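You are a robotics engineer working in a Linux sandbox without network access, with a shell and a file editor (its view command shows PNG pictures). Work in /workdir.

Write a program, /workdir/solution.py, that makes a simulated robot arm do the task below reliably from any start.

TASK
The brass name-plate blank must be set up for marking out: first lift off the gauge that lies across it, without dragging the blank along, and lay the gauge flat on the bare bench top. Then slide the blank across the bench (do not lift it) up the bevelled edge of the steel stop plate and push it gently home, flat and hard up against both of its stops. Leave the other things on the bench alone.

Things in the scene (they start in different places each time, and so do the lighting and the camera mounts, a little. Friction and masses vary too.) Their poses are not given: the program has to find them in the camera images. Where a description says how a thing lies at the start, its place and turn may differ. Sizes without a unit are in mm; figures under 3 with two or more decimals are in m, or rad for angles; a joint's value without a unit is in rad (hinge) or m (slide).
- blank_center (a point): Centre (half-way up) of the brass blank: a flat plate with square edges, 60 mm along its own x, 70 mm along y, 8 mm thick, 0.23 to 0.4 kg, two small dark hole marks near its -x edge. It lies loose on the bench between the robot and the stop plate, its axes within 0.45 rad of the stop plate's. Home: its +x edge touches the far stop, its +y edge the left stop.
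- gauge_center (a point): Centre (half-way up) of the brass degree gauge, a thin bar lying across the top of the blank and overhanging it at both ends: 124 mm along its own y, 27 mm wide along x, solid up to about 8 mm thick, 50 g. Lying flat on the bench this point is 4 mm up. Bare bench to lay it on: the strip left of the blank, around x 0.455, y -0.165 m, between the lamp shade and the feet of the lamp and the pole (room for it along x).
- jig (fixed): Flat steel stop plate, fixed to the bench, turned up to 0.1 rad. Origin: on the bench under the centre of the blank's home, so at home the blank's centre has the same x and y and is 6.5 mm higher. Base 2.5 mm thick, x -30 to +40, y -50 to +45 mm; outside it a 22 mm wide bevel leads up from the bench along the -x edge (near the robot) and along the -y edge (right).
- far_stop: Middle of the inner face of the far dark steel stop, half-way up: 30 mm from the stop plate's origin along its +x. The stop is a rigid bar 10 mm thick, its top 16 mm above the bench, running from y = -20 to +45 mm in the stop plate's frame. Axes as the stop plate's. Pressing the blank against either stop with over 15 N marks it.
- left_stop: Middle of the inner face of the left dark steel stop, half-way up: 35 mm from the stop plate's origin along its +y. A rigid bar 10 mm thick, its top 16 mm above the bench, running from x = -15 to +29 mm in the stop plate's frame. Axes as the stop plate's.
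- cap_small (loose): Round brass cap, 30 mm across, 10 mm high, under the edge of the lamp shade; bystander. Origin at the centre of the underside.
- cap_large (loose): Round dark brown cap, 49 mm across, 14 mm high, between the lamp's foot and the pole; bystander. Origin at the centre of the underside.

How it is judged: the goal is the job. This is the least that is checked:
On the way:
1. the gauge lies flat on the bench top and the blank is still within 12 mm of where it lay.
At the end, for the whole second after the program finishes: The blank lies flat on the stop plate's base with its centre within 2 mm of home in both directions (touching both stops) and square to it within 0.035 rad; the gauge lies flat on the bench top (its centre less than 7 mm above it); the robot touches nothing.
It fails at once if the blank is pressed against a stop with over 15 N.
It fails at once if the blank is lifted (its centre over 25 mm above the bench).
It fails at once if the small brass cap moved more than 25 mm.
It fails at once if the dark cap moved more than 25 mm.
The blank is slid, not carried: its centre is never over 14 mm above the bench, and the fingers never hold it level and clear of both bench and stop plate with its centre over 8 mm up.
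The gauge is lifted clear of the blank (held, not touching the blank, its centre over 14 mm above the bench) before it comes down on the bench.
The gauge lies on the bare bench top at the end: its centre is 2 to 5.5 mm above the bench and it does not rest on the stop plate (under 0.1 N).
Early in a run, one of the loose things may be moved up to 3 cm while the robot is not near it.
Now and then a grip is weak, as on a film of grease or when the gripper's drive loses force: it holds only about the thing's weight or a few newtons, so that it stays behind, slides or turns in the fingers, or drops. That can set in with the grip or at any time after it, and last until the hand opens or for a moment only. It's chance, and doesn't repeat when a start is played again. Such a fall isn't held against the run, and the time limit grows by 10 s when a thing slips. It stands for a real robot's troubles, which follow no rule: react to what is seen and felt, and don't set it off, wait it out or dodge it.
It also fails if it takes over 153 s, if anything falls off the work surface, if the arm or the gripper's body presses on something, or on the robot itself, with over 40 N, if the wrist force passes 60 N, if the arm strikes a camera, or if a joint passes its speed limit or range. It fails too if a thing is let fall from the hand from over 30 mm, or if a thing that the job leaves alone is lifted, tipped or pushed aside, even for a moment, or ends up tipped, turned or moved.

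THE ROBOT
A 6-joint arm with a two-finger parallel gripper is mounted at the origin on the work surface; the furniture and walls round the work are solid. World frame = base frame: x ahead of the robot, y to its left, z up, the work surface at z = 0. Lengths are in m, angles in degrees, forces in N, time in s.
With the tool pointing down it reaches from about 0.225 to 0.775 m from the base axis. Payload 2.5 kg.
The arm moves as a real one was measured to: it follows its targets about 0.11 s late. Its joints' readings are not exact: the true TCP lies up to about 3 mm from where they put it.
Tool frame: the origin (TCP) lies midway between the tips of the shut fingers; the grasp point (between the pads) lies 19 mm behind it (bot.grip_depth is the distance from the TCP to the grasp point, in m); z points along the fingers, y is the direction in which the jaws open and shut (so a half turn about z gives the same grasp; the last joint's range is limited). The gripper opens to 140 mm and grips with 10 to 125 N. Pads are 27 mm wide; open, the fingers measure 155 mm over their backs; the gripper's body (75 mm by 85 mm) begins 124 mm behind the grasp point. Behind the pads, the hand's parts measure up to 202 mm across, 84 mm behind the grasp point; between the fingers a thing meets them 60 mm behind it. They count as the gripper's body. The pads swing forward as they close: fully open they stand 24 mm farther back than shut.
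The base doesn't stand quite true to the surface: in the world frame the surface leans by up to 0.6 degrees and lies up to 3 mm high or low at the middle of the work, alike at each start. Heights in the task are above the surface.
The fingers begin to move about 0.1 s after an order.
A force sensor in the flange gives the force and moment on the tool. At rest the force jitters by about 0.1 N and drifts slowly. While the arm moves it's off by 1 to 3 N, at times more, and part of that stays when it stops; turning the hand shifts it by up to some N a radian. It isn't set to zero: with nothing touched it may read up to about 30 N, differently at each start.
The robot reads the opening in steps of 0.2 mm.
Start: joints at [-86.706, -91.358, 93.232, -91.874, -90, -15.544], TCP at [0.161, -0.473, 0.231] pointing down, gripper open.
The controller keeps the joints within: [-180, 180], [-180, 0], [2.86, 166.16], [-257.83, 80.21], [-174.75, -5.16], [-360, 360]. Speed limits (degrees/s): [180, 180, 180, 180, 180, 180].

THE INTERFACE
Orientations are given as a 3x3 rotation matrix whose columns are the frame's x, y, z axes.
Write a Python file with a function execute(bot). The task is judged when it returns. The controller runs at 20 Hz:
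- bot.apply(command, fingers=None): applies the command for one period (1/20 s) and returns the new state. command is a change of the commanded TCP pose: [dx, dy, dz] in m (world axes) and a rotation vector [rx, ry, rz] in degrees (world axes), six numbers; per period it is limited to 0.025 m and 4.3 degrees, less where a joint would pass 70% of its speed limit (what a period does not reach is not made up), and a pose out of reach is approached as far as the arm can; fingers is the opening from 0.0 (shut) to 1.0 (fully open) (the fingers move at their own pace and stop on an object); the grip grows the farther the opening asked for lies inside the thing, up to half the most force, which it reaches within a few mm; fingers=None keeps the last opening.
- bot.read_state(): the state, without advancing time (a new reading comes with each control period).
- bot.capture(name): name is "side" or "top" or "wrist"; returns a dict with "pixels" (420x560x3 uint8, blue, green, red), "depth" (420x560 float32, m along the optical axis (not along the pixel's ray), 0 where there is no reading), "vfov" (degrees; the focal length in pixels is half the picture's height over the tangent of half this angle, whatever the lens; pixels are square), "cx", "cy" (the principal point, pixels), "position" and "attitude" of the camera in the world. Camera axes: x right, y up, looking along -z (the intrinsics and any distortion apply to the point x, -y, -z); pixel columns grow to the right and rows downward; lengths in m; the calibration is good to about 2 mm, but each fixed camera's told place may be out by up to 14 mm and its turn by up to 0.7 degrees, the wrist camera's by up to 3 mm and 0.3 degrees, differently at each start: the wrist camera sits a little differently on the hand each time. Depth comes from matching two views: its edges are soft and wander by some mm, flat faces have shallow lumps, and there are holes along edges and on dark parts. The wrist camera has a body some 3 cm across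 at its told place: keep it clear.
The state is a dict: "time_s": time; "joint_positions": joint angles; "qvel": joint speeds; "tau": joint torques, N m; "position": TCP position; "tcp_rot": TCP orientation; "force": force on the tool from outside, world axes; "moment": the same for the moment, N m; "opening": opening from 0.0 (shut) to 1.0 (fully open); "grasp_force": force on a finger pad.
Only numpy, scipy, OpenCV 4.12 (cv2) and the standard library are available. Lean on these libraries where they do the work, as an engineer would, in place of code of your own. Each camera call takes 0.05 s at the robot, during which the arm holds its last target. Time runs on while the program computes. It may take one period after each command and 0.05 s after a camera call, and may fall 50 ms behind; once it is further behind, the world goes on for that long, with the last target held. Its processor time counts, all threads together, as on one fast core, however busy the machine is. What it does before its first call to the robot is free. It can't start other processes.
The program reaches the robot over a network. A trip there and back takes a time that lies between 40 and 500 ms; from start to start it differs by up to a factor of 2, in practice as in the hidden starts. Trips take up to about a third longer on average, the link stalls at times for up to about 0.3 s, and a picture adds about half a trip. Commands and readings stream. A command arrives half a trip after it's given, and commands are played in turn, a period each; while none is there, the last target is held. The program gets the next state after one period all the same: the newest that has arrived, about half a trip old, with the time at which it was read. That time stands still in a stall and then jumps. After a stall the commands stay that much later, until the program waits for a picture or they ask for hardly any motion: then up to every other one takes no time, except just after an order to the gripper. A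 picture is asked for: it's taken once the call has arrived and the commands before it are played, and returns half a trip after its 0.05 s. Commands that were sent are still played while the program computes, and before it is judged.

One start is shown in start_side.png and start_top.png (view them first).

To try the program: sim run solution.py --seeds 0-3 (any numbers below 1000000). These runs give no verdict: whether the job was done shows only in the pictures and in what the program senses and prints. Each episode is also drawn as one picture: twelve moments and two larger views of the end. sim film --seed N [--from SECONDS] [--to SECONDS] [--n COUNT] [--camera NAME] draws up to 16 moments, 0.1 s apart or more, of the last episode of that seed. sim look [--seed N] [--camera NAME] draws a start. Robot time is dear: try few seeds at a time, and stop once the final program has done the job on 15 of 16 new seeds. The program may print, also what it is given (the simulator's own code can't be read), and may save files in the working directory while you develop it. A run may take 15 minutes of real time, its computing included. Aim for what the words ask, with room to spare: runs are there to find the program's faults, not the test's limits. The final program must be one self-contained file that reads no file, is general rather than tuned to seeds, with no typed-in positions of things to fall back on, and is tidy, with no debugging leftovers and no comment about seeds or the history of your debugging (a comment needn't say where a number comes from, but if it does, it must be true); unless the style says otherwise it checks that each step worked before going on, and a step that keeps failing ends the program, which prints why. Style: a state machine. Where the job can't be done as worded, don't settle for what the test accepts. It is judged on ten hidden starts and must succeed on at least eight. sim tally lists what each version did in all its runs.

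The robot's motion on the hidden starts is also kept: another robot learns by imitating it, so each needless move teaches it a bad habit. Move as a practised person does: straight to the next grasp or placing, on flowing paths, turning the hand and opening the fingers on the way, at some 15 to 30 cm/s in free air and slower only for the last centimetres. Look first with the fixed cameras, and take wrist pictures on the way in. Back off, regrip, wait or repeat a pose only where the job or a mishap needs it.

View /workdir/start_side.png

View /workdir/start_top.png

```bash
cd /workdir; ls -la; sim --help; which python python3; python3 -V; nproc
```

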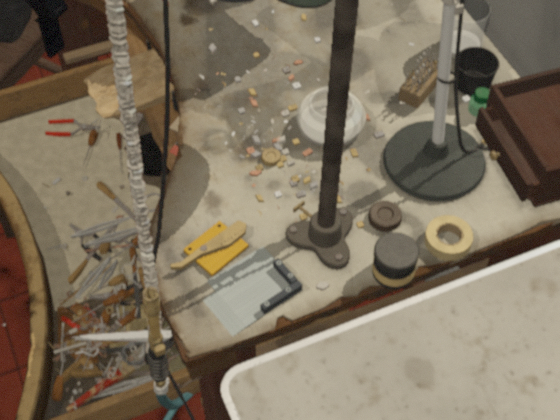

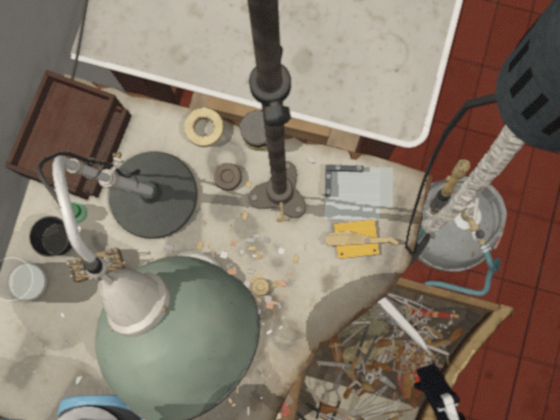

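```text
total 720
drwxr-xr-x  3 agent agent   4096 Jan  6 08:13 .
drwxr-xr-x 23 root  root    4096 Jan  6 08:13 ..
drwxr-xr-x  2 agent agent   4096 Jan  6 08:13 pics
-rw-r--r--  1 agent agent 374779 Jan  1  1970 start_side.png
-rw-r--r--  1 agent agent 347459 Jan  1  1970 start_top.png
usage: sim [-h] {run,look,film,tally} ...

positional arguments:
  {run,look,film,tally}

options:
  -h, --help            show this help message and exit
/bin/python
/bin/python3
Python 3.13.15
4
```

```bash
cd /workdir; for c in run look film tally; do sim $c --help; done; ls pics; python -c "import cv2, scipy, numpy; print(cv2.__version__, scipy.__version__, numpy.__version__)"; python -c "import matplotlib"
```

```text
usage: sim run [-h] [--seeds SEEDS] [--film] program

positional arguments:
  program

options:
  -h, --help     show this help message and exit
  --seeds SEEDS
  --film
usage: sim look [-h] [--seed SEED] [--camera CAMERA]

options:
  -h, --help       show this help message and exit
  --seed SEED
  --camera CAMERA
usage: sim film [-h] [--seed SEED] [--from START] [--to STOP] [--n N]
                [--camera CAMERA]

options:
  -h, --help       show this help message and exit
  --seed SEED
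  --from START
  --to STOP
  --n N
  --camera CAMERA
usage: sim tally [-h] [program]

positional arguments:
  program

options:
  -h, --help  show this help message and exit
4.12.0 1.16.1 2.3.5
Traceback (most recent call last):
  File "<string>", line 1, in <module>
    import matplotlib
ModuleNotFoundError: No module named 'matplotlib'
```

```bash
cd /workdir; mkdir -p data; cat > probe0.py <<'E'
import numpy as np, pickle, time, os
def execute(bot):
    s=bot.read_state(); print(s, bot.grip_depth)
    d={'s':s}
    for n in ('top','side','wrist'):
        c=bot.capture(n); d[n]=c
        print(n,{k:v for k,v in c.items() if k not in('pixels','depth')}, bot.read_state()['time_s'])
    k=len(os.listdir('/workdir/data'))
    pickle.dump(d,open('/workdir/data/s%d_%d.pkl'%(k,int(abs(d['top']['position'][0])*1e6)),'wb'))
E
sim run probe0.py --seeds 0-3; ls data pics
```

```text
seed 0: ran (2.91 s)
  peaks (forces smoothed over 0.04 s; joint_speed as a share of its limit): {'wrist_N': 0.03, 'joint_speed': 0.0}
  printed:
    {'time_s': 0.0, 'joint_positions': array([-86.7061615 , -91.35812043,  93.23237997, -91.87378245,
           -90.00021046, -15.5454909 ]), 'qvel': array([ 0.02723703, -0.01444045, -0.05817764, -0.02102781, -0.06496086,
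            0.01000161]), 'tau': array([ 2.76128631e-02, -2.28010856e+01, -2.36763098e+01, -2.66367784e+00,
           -1.45005350e-02,  1.58984108e-02]), 'position': array([ 0.16145507, -0.47321939,  0.23119296]), 'tcp_rot': array([[ 3.22915425e-01, -9.46427825e-01, -4.14556685e-06],
           [-9.46427825e-01, -3.22915425e-01,  8.10198892e-06],
           [-9.00661524e-06,  1.30722262e-06, -1.00000000e+00]]), 'force': array([  5.10052412,   9.27740401, -15.50610979]), 'moment': array([ 0.3093405 , -0.02394889,  0.08807468]), 'grasp_force': 0.0, 'opening': 0.9995571428571428} 0.0188
    top {'vfov': 29.478653764555776, 'cx': 290.38523745227377, 'cy': 219.51956017307214, 'position': array([ 0.29680374, -0.25645088,  1.35043759]), 'attitude': array([[-0.00307428,  0.99077356, -0.13549277],
           [-0.99996071, -0.00191921,  0.0086547 ],
           [ 0.00831481,  0.13551406,  0.99074053]])} 0.3917
    side {'vfov': 24.929702873762903, 'cx': 282.4677017312226, 'cy': 201.0966812031591, 'position': array([ 1.07255283, -0.74294069,  1.10150295]), 'attitude': array([[ 0.59635039, -0.64238071,  0.48136601],
           [ 0.80260088,  0.4876695 , -0.34352627],
           [-0.01407287,  0.5912068 ,  0.80639722]])} 0.9167
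    wrist {'vfov': 66.51116306253999, 'cx': 280.55144789750864, 'cy': 204.03833503158233, 'position': array([ 0.19402605, -0.54872269,  0.45410967]), 'attitude': array([[-9.46511364e-01,  3.13444445e-01,  7.66082104e-02],
           [-3.22669527e-01, -9.18868750e-01, -2.27078392e-01],
           [-7.83570102e-04, -2.39651414e-01,  9.70858685e-01]])} 1.425
seed 1: ran (2.84 s)
  peaks (forces smoothed over 0.04 s; joint_speed as a share of its limit): {'wrist_N': 0.03, 'joint_speed': 0.0}
  printed:
    {'time_s': 0.0, 'joint_positions': array([-86.70547395, -91.35812043,  93.23169242, -91.87378245,
           -90.00021046, -15.5441158 ]), 'qvel': array([-0.00627501,  0.0091832 , -0.0510301 , -0.00287562,  0.02829269,
            0.05228611]), 'tau': array([  0.0362192 , -22.85312812, -23.65666714,  -2.65778397,
             0.02935546,   0.03698159]), 'position': array([ 0.16146099, -0.47322173,  0.23119886]), 'tcp_rot': array([[ 3.22904068e-01, -9.46431700e-01, -3.45604031e-06],
           [-9.46431700e-01, -3.22904068e-01, -3.87822857e-06],
           [ 2.55450898e-06,  4.52320189e-06, -1.00000000e+00]]), 'force': array([ 1.23629277, -9.21931057, -4.00857503]), 'moment': array([ 0.02548577, -0.00022145,  0.01820791]), 'grasp_force': 0.0, 'opening': 0.9995571428571428} 0.0188
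    top {'vfov': 29.478653764555776, 'cx': 290.38523745227377, 'cy': 219.51956017307214, 'position': array([ 0.28675119, -0.26419744,  1.33959493]), 'attitude': array([[-0.01894107,  0.99355127, -0.11179048],
           [-0.99980141, -0.01812917,  0.00827488],
           [ 0.00619485,  0.11192501,  0.99369735]])} 0.3583
    side {'vfov': 24.929702873762903, 'cx': 282.4677017312226, 'cy': 201.0966812031591, 'position': array([ 1.09021222, -0.73861135,  1.12574427]), 'attitude': array([[ 0.57507028, -0.66476095,  0.47685119],
           [ 0.81800924,  0.4760983 , -0.32278675],
           [-0.01245201,  0.57569375,  0.81757058]])} 0.875
    wrist {'vfov': 66.51116306253999, 'cx': 280.55144789750864, 'cy': 204.03833503158233, 'position': array([ 0.19402881, -0.54872204,  0.45410995]), 'attitude': array([[-9.46511472e-01,  3.13444117e-01,  7.66082205e-02],
           [-3.22669212e-01, -9.18868831e-01, -2.27078512e-01],
           [-7.83517633e-04, -2.39651530e-01,  9.70858656e-01]])} 1.3917
seed 2: ran (3.34 s)
  peaks (forces smoothed over 0.04 s; joint_speed as a share of its limit): {'wrist_N': 0.03, 'joint_speed': 0.0}
  printed:
    {'time_s': 0.0, 'joint_positions': array([-86.7047864 , -91.35812043,  93.23237997, -91.87378245,
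           -90.00021046, -15.5441158 ]), 'qvel': array([-0.01231829, -0.02107351,  0.02116984,  0.01662619,  0.00481103,
           -0.02563214]), 'tau': array([ 2.77554361e-02, -2.28881117e+01, -2.36778608e+01, -2.66446902e+00,
           -1.08993697e-02, -2.85646721e-02]), 'position': array([ 0.16146643, -0.47321552,  0.23119296]), 'tcp_rot': array([[ 3.22915425e-01, -9.46427825e-01, -4.14576130e-06],
           [-9.46427825e-01, -3.22915425e-01,  8.10188942e-06],
           [-9.00658386e-06,  1.30743878e-06, -1.00000000e+00]]), 'force': array([ -0.38605387,  -3.20490441, -13.40669277]), 'moment': array([ 0.070972  , -0.20280269,  0.04732043]), 'grasp_force': 0.0, 'opening': 0.9995571428571428} 0.0188
    top {'vfov': 29.478653764555776, 'cx': 290.38523745227377, 'cy': 219.51956017307214, 'position': array([ 0.27980792, -0.2752832 ,  1.37743916]), 'attitude': array([[-0.03045323,  0.99027152, -0.13577524],
           [-0.99953433, -0.03043318,  0.0022238 ],
           [-0.0019299 ,  0.13577974,  0.99073717]])} 0.45
    side {'vfov': 24.929702873762903, 'cx': 282.4677017312226, 'cy': 201.0966812031591, 'position': array([ 1.09752548, -0.73875994,  1.12229133]), 'attitude': array([[ 0.61340011, -0.63810019,  0.46536916],
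           [ 0.78976597,  0.49795708, -0.3582017 ],
           [-0.00316529,  0.58725369,  0.80939674]])} 1.1333
    wrist {'vfov': 66.51116306253999, 'cx': 280.55144789750864, 'cy': 204.03833503158233, 'position': array([ 0.19403661, -0.54871814,  0.45410769]), 'attitude': array([[-9.46511407e-01,  3.13444284e-01,  7.66083331e-02],
           [-3.22669400e-01, -9.18868713e-01, -2.27078722e-01],
           [-7.83526802e-04, -2.39651765e-01,  9.70858598e-01]])} 1.8333
seed 3: ran (3.78 s)
  peaks (forces smoothed over 0.04 s; joint_speed as a share of its limit): {'wrist_N': 0.03, 'joint_speed': 0.0}
  printed:
    {'time_s': 0.0, 'joint_positions': array([-86.70547395, -91.35812043,  93.23169242, -91.87378245,
           -89.99952291, -15.5441158 ]), 'qvel': array([-0.02029911,  0.02485364, -0.00434391,  0.02627289, -0.03412658,
           -0.01425175]), 'tau': array([-5.46153325e-03, -2.29468875e+01, -2.36868018e+01, -2.61994375e+00,
            7.82865320e-03, -5.66793710e-03]), 'position': array([ 0.16146511, -0.47322149,  0.23119886]), 'tcp_rot': array([[ 3.22904068e-01, -9.46431700e-01,  8.52412743e-06],
           [-9.46431700e-01, -3.22904068e-01, -3.18860481e-06],
           [ 5.77027209e-06, -7.03789095e-06, -1.00000000e+00]]), 'force': array([4.49296391, 0.2386376 , 0.92098463]), 'moment': array([-0.00932597, -0.05757277,  0.04070446]), 'grasp_force': 0.0, 'opening': 0.9995571428571428} 0.0188
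    top {'vfov': 29.478653764555776, 'cx': 290.38523745227377, 'cy': 219.51956017307214, 'position': array([ 0.29416796, -0.27525836,  1.37075462]), 'attitude': array([[-0.01215204,  0.99282258, -0.11897749],
           [-0.99989927, -0.01119269,  0.00872828],
           [ 0.00733396,  0.11907157,  0.99285859]])} 0.5667
    side {'vfov': 24.929702873762903, 'cx': 282.4677017312226, 'cy': 201.0966812031591, 'position': array([ 1.07187507, -0.7376584 ,  1.12022234]), 'attitude': array([[ 0.60445714, -0.65684007,  0.45076899],
           [ 0.79660631,  0.49334456, -0.34932726],
           [ 0.00706771,  0.57023878,  0.82144859]])} 1.4
    wrist {'vfov': 66.51116306253999, 'cx': 280.55144789750864, 'cy': 204.03833503158233, 'position': array([ 0.1940296 , -0.54872193,  0.45411014]), 'attitude': array([[-9.46511370e-01,  3.13444433e-01,  7.66081795e-02],
           [-3.22669509e-01, -9.18868713e-01, -2.27078568e-01],
           [-7.83653688e-04, -2.39651570e-01,  9.70858646e-01]])} 2.2333
4 run
data:
s0_286751.pkl
s1_296803.pkl
s2_279807.pkl
s3_294167.pkl

pics:
```

```bash
cd /workdir; cat > util.py <<'E'
import numpy as np, cv2, pickle, glob
def cloud(c):
    h,w=c['depth'].shape; f=h/2/np.tan(np.radians(c['vfov'])/2)
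    v,u=np.mgrid[:h,:w]; d=c['depth']
    P=np.stack([(u-c['cx'])/f*d,-(v-c['cy'])/f*d,-d],-1)
    return P@c['attitude'].T+c['position']
def project(c,P):
    f=210/np.tan(np.radians(c['vfov'])/2)
    q=(P-c['position'])@c['attitude']
    return np.stack([c['cx']+f*q[...,0]/-q[...,2], c['cy']-f*q[...,1]/-q[...,2]],-1)
def ortho(c,x0,x1,y0,y1,res,z=0.,img=None):
    # rows: x descending ; cols: y descending
    xs=np.arange(x1,x0,-res); ys=np.arange(y1,y0,-res)
    X,Y=np.meshgrid(xs,ys,indexing='ij')
    uv=project(c,np.stack([X,Y,X*0+z],-1)).astype(np.float32)
    return cv2.remap(c['pixels'] if img is None else img,uv[...,0],uv[...,1],cv2.INTER_CUBIC if img is None else cv2.INTER_NEAREST)
def grid(im,x0,x1,y0,y1,res,step=0.05):
    for x in np.arange(np.ceil(x0/step)*step,x1,step):
        r=int((x1-x)/res); cv2.line(im,(0,r),(12,r),(0,0,255)); cv2.putText(im,'%.2f'%x,(12,r+4),0,.4,(0,0,255))
    for y in np.arange(np.ceil(y0/step)*step,y1,step):
        r=int((y1-y)/res); cv2.line(im,(r,0),(r,12),(0,0,255)); cv2.putText(im,'%.2f'%y,(r-15,24),0,.4,(0,0,255))
    return im
def hcol(z,lo,hi):
    return cv2.applyColorMap(np.clip((z-lo)/(hi-lo)*255,0,255).astype(np.uint8),cv2.COLORMAP_TURBO)
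E
cat > v1.py <<'E'
from util import *
fs=sorted(glob.glob('data/s*.pkl'))
B=(0.3,0.7,-0.45,0.1,0.001)
ims=[]
for f in fs:
    d=pickle.load(open(f,'rb')); c=d['top']
    ims.append(grid(ortho(c,*B),*B))
cv2.imwrite('a.png',np.vstack([np.hstack(ims[:2]),np.hstack(ims[2:])]))
d=pickle.load(open(fs[0],'rb'))
o=[]
for n in('top','side','wrist'):
    c=d[n]; z=cloud(c)[...,2]; 
    a=hcol(z,-0.02,0.04); a[c['depth']==0]=0
    b=hcol(z,-0.1,0.8); b[c['depth']==0]=0
    o.append(np.hstack([c['pixels'],a,b]))
cv2.imwrite('b.png',np.vstack(o))
E
python v1.py
```

View /workdir/a.png

View /workdir/b.png

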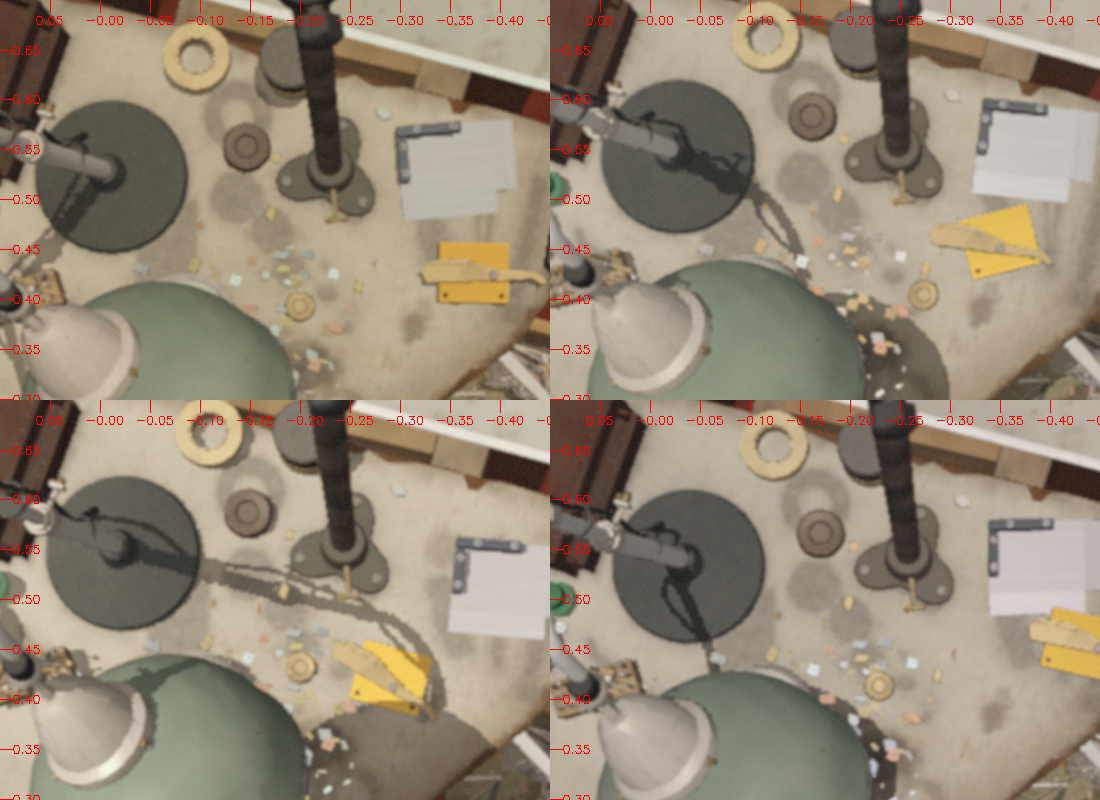

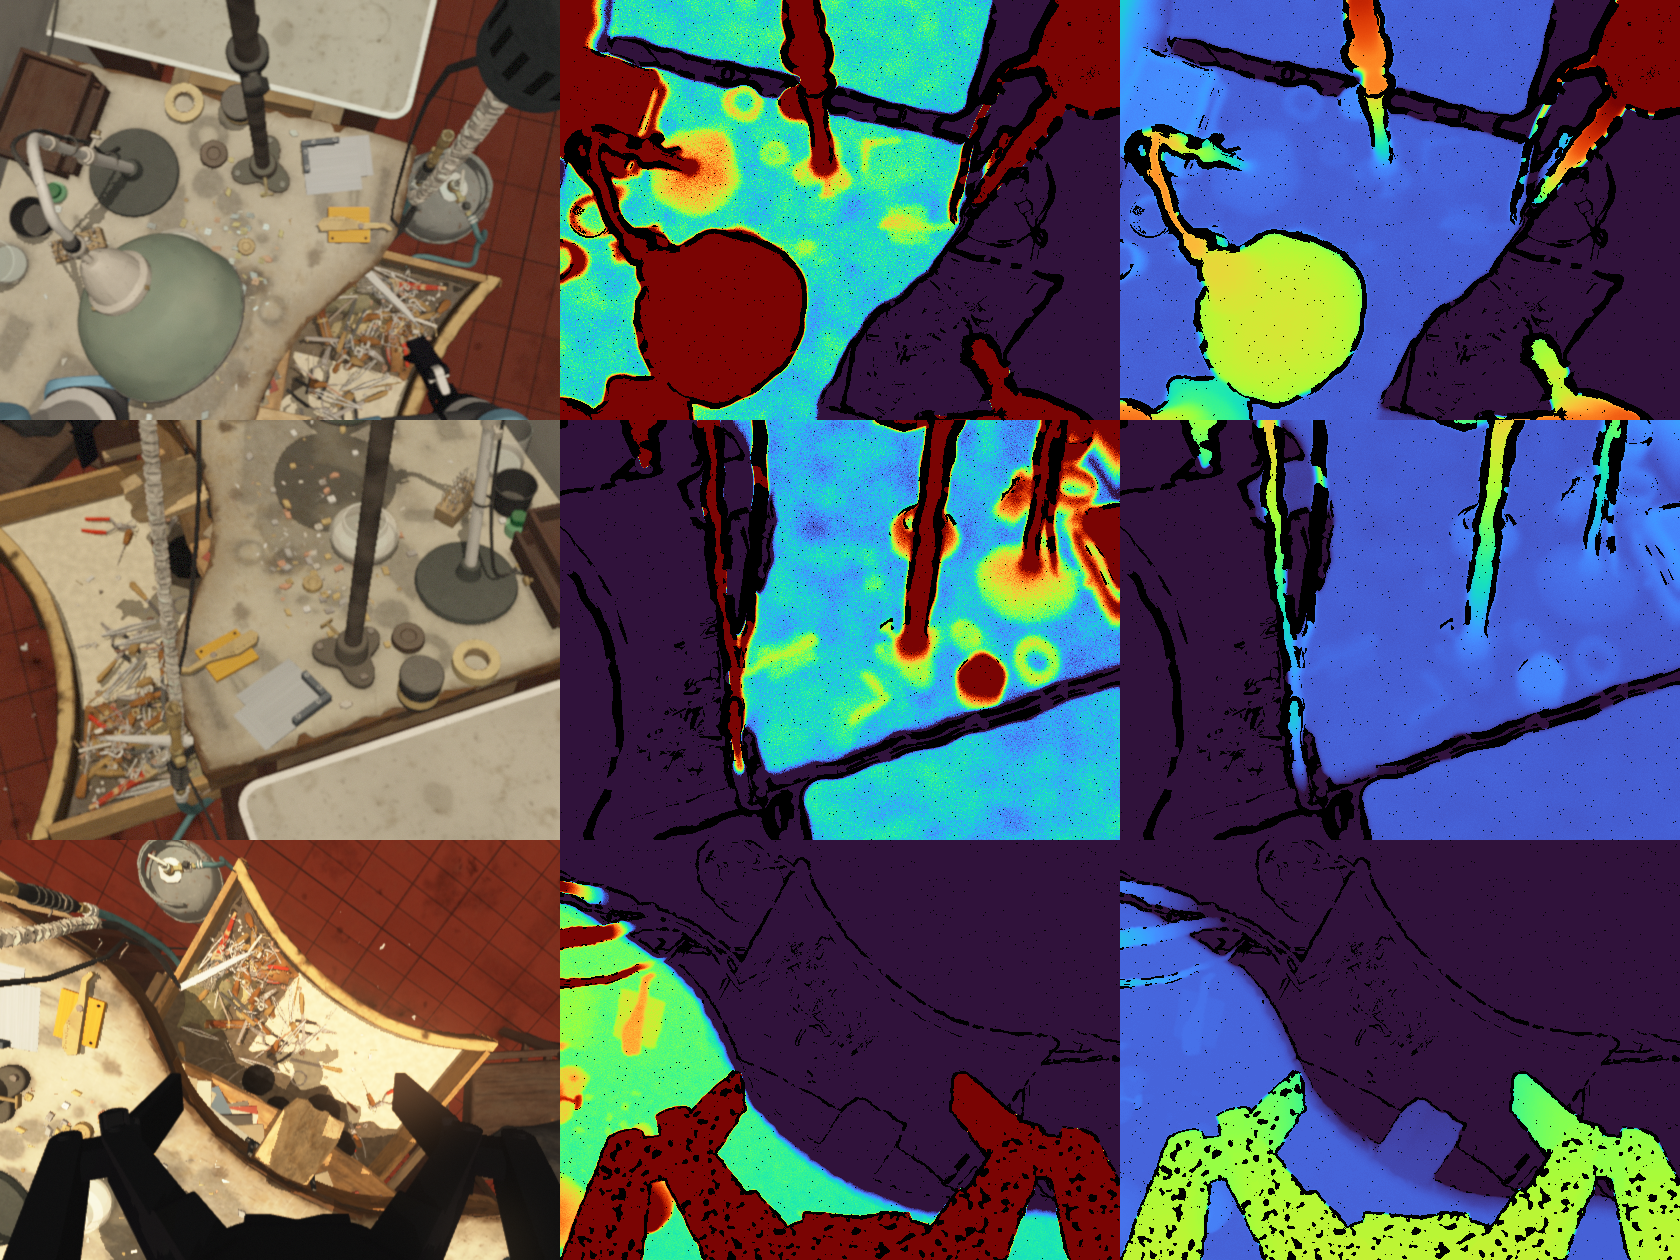

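```bash
cd /workdir; cat > v2.py <<'E'
from util import *
fs=sorted(glob.glob('data/s*.pkl'))
def plot(P,a,b,ra,rb,col,res=0.0015):
    W=int((ra[1]-ra[0])/res);H=int((rb[1]-rb[0])/res)
    im=np.full((H,W,3),255,np.uint8)
    u=((P[:,a]-ra[0])/res).astype(int);v=((rb[1]-P[:,b])/res).astype(int)
    ok=(u>=0)&(u<W)&(v>=0)&(v<H)
    im[v[ok],u[ok]]=col[ok]
    for t in np.arange(np.ceil(ra[0]*10)/10,ra[1],.1):
        x=int((t-ra[0])/res);cv2.line(im,(x,0),(x,H),(180,180,180));cv2.putText(im,'%.1f'%t,(x,H-4),0,.4,0)
    for t in np.arange(np.ceil(rb[0]*10)/10,rb[1],.1):
        y=int((rb[1]-t)/res);cv2.line(im,(0,y),(W,y),(180,180,180));cv2.putText(im,'%.1f'%t,(0,y),0,.4,0)
    return im
d=pickle.load(open(fs[0],'rb'))
P=np.vstack([cloud(d[n])[d[n]['depth']>0] for n in('top','side','wrist')])
P=P[P[:,2]>0.025]; P=P[np.argsort(P[:,2])]
col=hcol(P[:,2][:,None],0,0.8)[:,0]
a=plot(P,0,1,(0,0.85),(-0.7,0.25),col)
m=P[:,0]>0.27
b=plot(P[m],1,2,(-0.7,0.25),(-0.02,0.93),hcol(P[m,0][:,None],0.25,0.7)[:,0])
c=plot(P,0,2,(0,0.85),(-0.02,0.93),hcol(P[:,1][:,None],-0.6,0.1)[:,0])
h=min(len(a),len(b),len(c))
cv2.imwrite('a.png',np.hstack([a[:h],b[:h],c[:h]]))
E
python v2.py; for s in 4 5 6 7 8 9 10 11 12 13 14 15; do sim look --seed $s --camera top; done; ls pics
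```

View /workdir/a.png

```text
picture: /workdir/pics/look_1.png
picture: /workdir/pics/look_2.png
picture: /workdir/pics/look_3.png
picture: /workdir/pics/look_4.png
picture: /workdir/pics/look_5.png
picture: /workdir/pics/look_6.png
picture: /workdir/pics/look_7.png
picture: /workdir/pics/look_8.png
picture: /workdir/pics/look_9.png
picture: /workdir/pics/look_10.png
picture: /workdir/pics/look_11.png
picture: /workdir/pics/look_12.png
look_1.png
look_10.png
look_11.png
look_12.png
look_2.png
look_3.png
look_4.png
look_5.png
look_6.png
look_7.png
look_8.png
look_9.png
```

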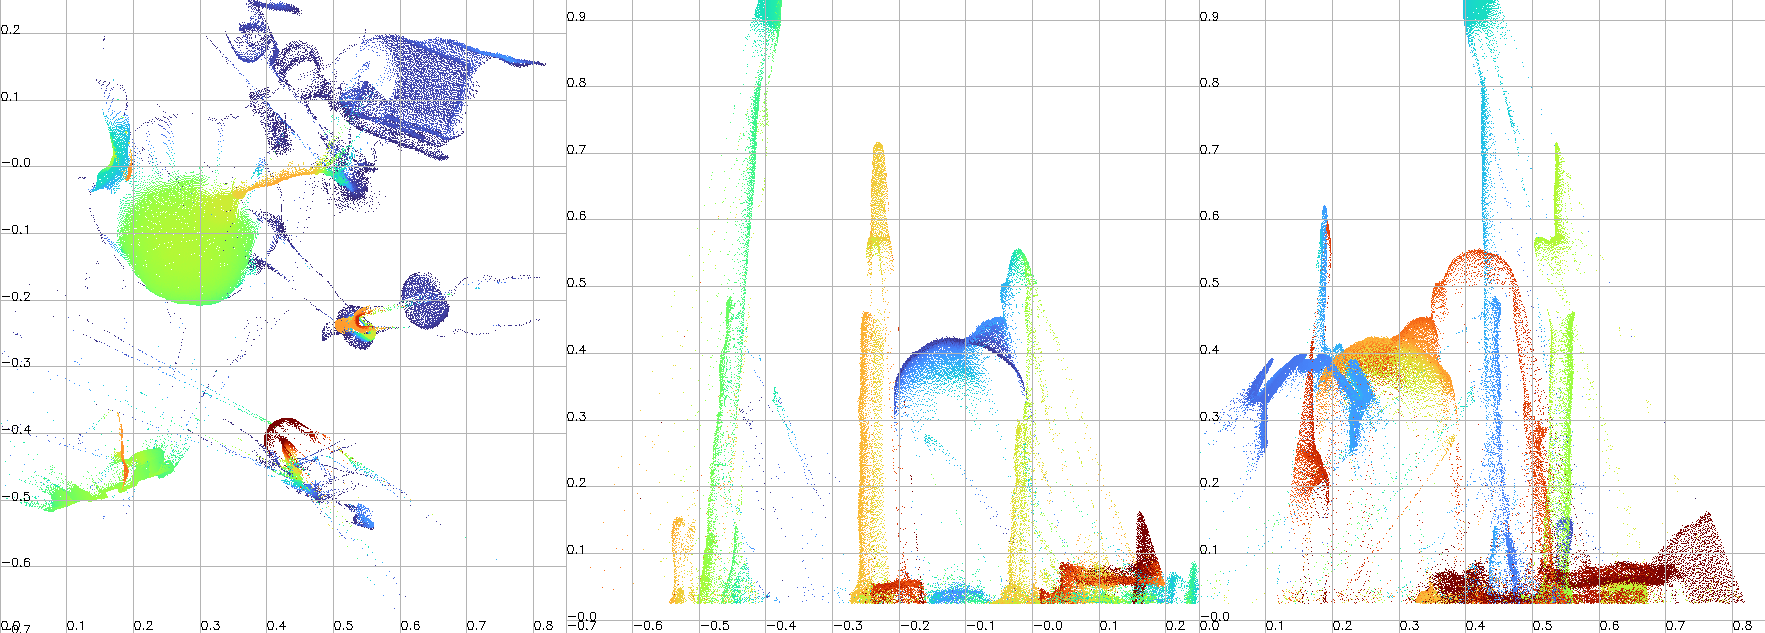

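```bash
cd /workdir; python -c "
import cv2,numpy as np
ims=[cv2.imread('pics/look_%d.png'%i) for i in range(1,13)]
print(ims[0].shape)
ims=[cv2.resize(i[110:330,170:480],None,fx=1.6,fy=1.6,interpolation=cv2.INTER_CUBIC) for i in ims]
cv2.imwrite('a.png',np.vstack([np.hstack(ims[i:i+4]) for i in (0,4,8)]))
"; sim look --seed 0 --camera foo
```

View /workdir/a.png

```text
(420, 560, 3)
refused: cameras: side, top, wrist
```

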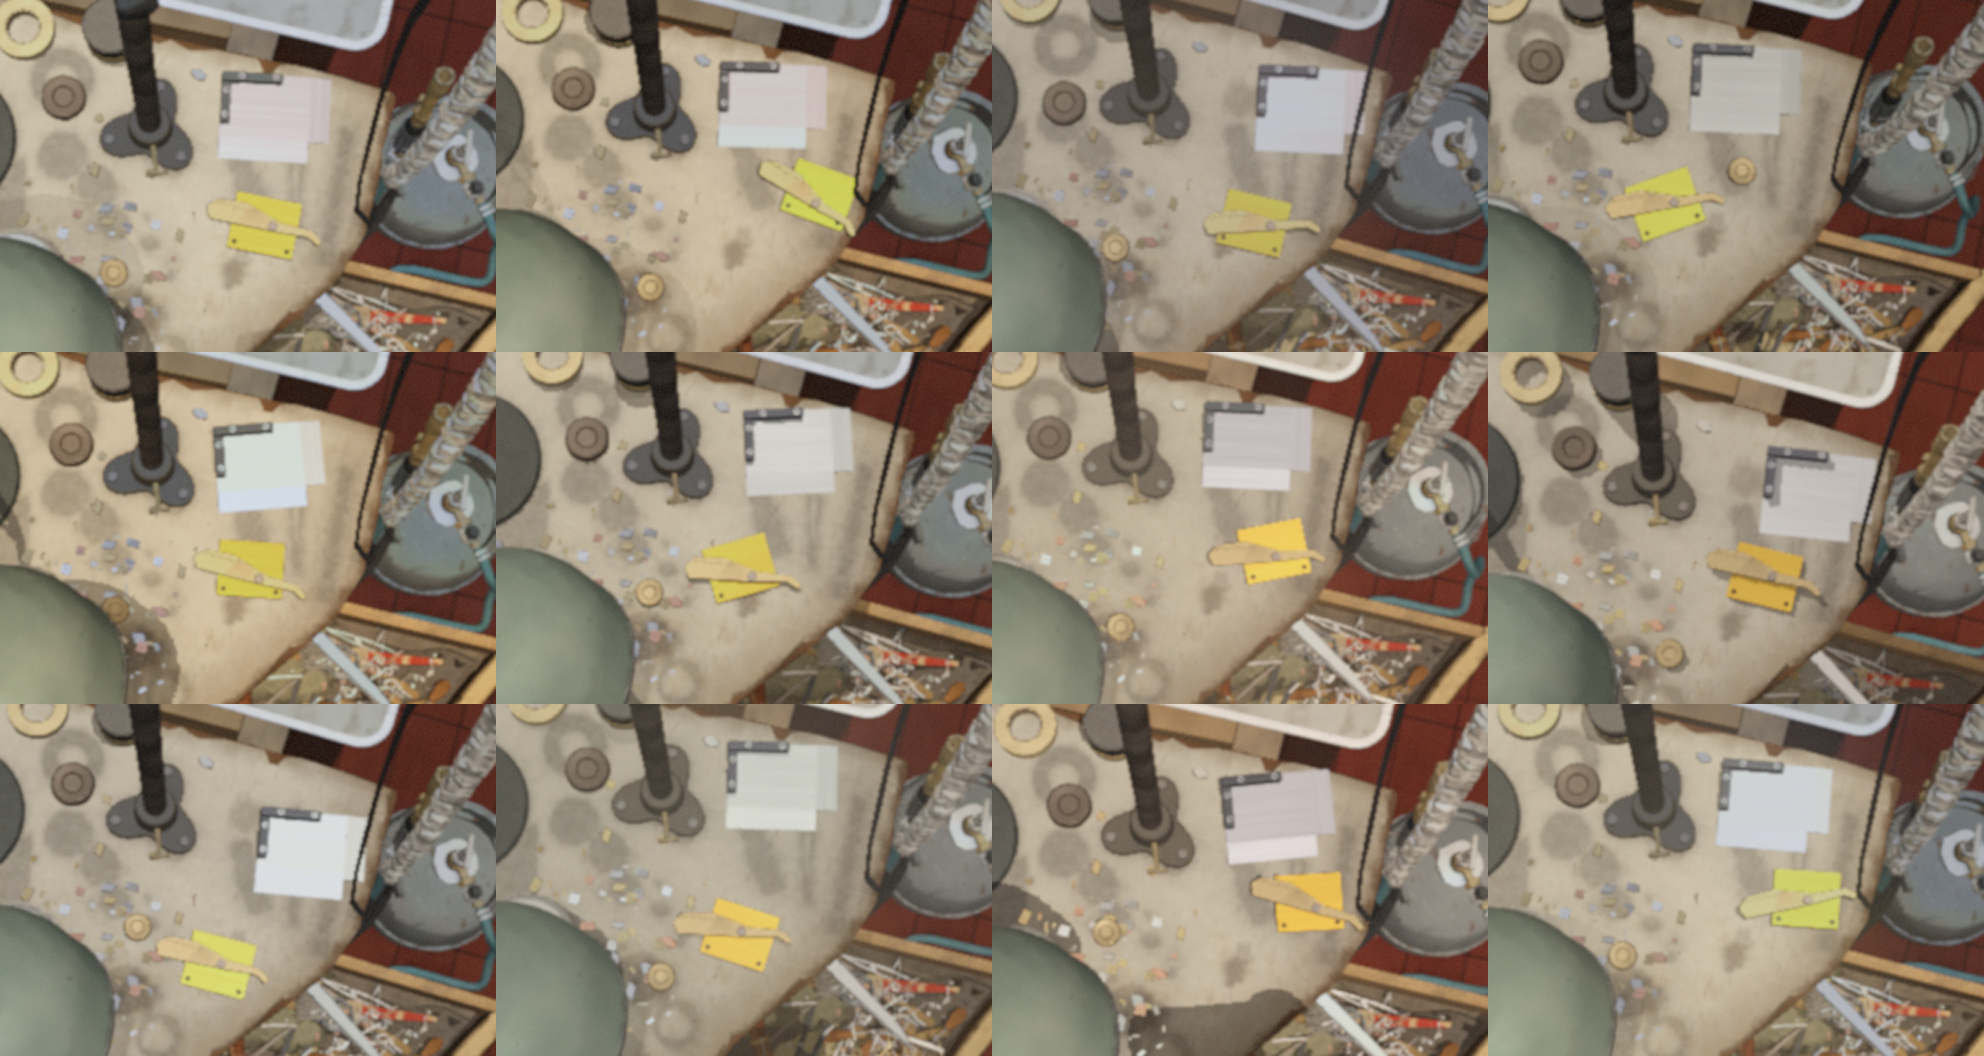

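```bash
cd /workdir; cat > kin.py <<'E'
import numpy as np
from scipy.spatial.transform import Rotation as Rot
D1,A2,A3,D4,D5,D6=0.1625,0.425,0.3922,0.1333,0.0997,0.0996
def dh(t,d,a,al):
    c,s,ca,sa=np.cos(t),np.sin(t),np.cos(al),np.sin(al)
    return np.array([[c,-s*ca,s*sa,a*c],[s,c*ca,-c*sa,a*s],[0,sa,ca,d],[0,0,0,1]])
def fk(q):
    q=np.radians(q);T=np.diag([-1.,-1,1,1]);o=[]
    for t,d,a,al in zip(q,[D1,0,0,D4,D5,D6],[0,-A2,-A3,0,0,0],[np.pi/2,0,0,np.pi/2,-np.pi/2,0]):
        T=T@dh(t,d,a,al);o.append(T)
    return o
if __name__=='__main__':
    T=fk([-86.7061615 , -91.35812043,  93.23237997, -91.87378245,-90.00021046, -15.5454909 ])
    for t in T: print(t[:3,3])
    print(T[-1].round(4))
E
python kin.py
```

```text
[0.     0.     0.1625]
[-5.78767766e-04  1.00564770e-02  5.87380609e-01]
[ 0.02194368 -0.38128613  0.57455325]
[ 0.15502347 -0.37362716  0.57455325]
[ 0.1607519  -0.47316245  0.57455242]
[ 0.16075149 -0.47316165  0.47495242]
[[-0.9464 -0.3229 -0.      0.1608]
 [-0.3229  0.9464  0.     -0.4732]
 [ 0.      0.     -1.      0.475 ]
 [ 0.      0.      0.      1.    ]]
```

```bash
cd /workdir; cat > mv.txt <<'E'
import numpy as np, pickle, os
from scipy.spatial.transform import Rotation as Rot
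def down(yaw,tilt=(0,0)):
    a=np.radians(yaw);x=np.array([np.cos(a),np.sin(a),0]);z=np.array([0,0,-1.])
    return Rot.from_rotvec(np.radians([tilt[0],tilt[1],0])).as_matrix()@np.column_stack([x,np.cross(z,x),z])
class A:
    def __init__(s,bot):
        s.bot=bot;s.s=bot.read_state();s.p=s.s['position'].copy();s.R=s.s['tcp_rot'].copy();s.log=[];s.caps=[]
    def step(s,p,R,f=None):
        s.s=s.bot.apply(np.r_[p-s.p,Rot.from_matrix(R@s.R.T).as_rotvec(degrees=True)],f);s.p=p.copy();s.R=R
        s.log.append(dict(s.s,cmd=p.copy()))
    def go(s,p,R=None,f=None,v=0.15,w=35):
        p=np.array(p,float);R=s.R if R is None else R
        p0,R0=s.p.copy(),s.R;rv=Rot.from_matrix(R@R0.T).as_rotvec()
        n=int(max(np.linalg.norm(p-p0)/v,np.degrees(np.linalg.norm(rv))/w)*20)+2
        for i in range(1,n+1):
            u=i/n;u=u*u*(3-2*u);s.step(p0+u*(p-p0),Rot.from_rotvec(u*rv).as_matrix()@R0,f)
    def hold(s,n,f=None):
        for i in range(n):s.step(s.p,s.R,f)
    def cap(s,n='wrist'):
        c=s.bot.capture(n);c['s']=s.bot.read_state();c['name']=n;s.caps.append(c);return c
    def save(s,n):pickle.dump((s.caps,s.log),open('/workdir/data/%s.pkl'%n,'wb'))
E
(cat mv.txt; cat <<'E'
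def execute(bot):
    a=A(bot);a.cap('top');a.cap('side')
    a.go([0.28,-0.42,0.17],down(-90,(0,-35)),0.3);a.hold(5);a.cap()
    a.go([0.30,-0.43,0.25],down(-90,(0,-70)));a.hold(5);a.cap()
    a.go([0.32,-0.34,0.20],down(-90,(0,-55)));a.hold(5);a.cap()
    a.go([0.33,-0.36,0.12],down(0,(0,-30)));a.hold(5);a.cap()
    a.go([0.36,-0.33,0.08],down(0,(0,-10)));a.hold(5);a.cap()
    a.go([0.36,-0.33,0.08],down(90,(0,-10)));a.hold(5);a.cap();a.cap('top');a.cap('side')
    print(a.p,a.s['position'],a.s['joint_positions'])
    a.save('survey')
E
) > probe1.py; sim run probe1.py --seeds 5
```

```text
seed 5: stopped at 12.48 s: the arm or the gripper's body pressed on something with over 40 N (arm wrist1 on bench_lamp_c14) (12.48 s)
  peaks (forces smoothed over 0.04 s; joint_speed as a share of its limit): {'wrist_N': 6.67, 'joint_speed': 0.3}
seed 5 drawn, picture: /workdir/pics/film_5_5.png
1 run
```

View /workdir/pics/film_5_5.png

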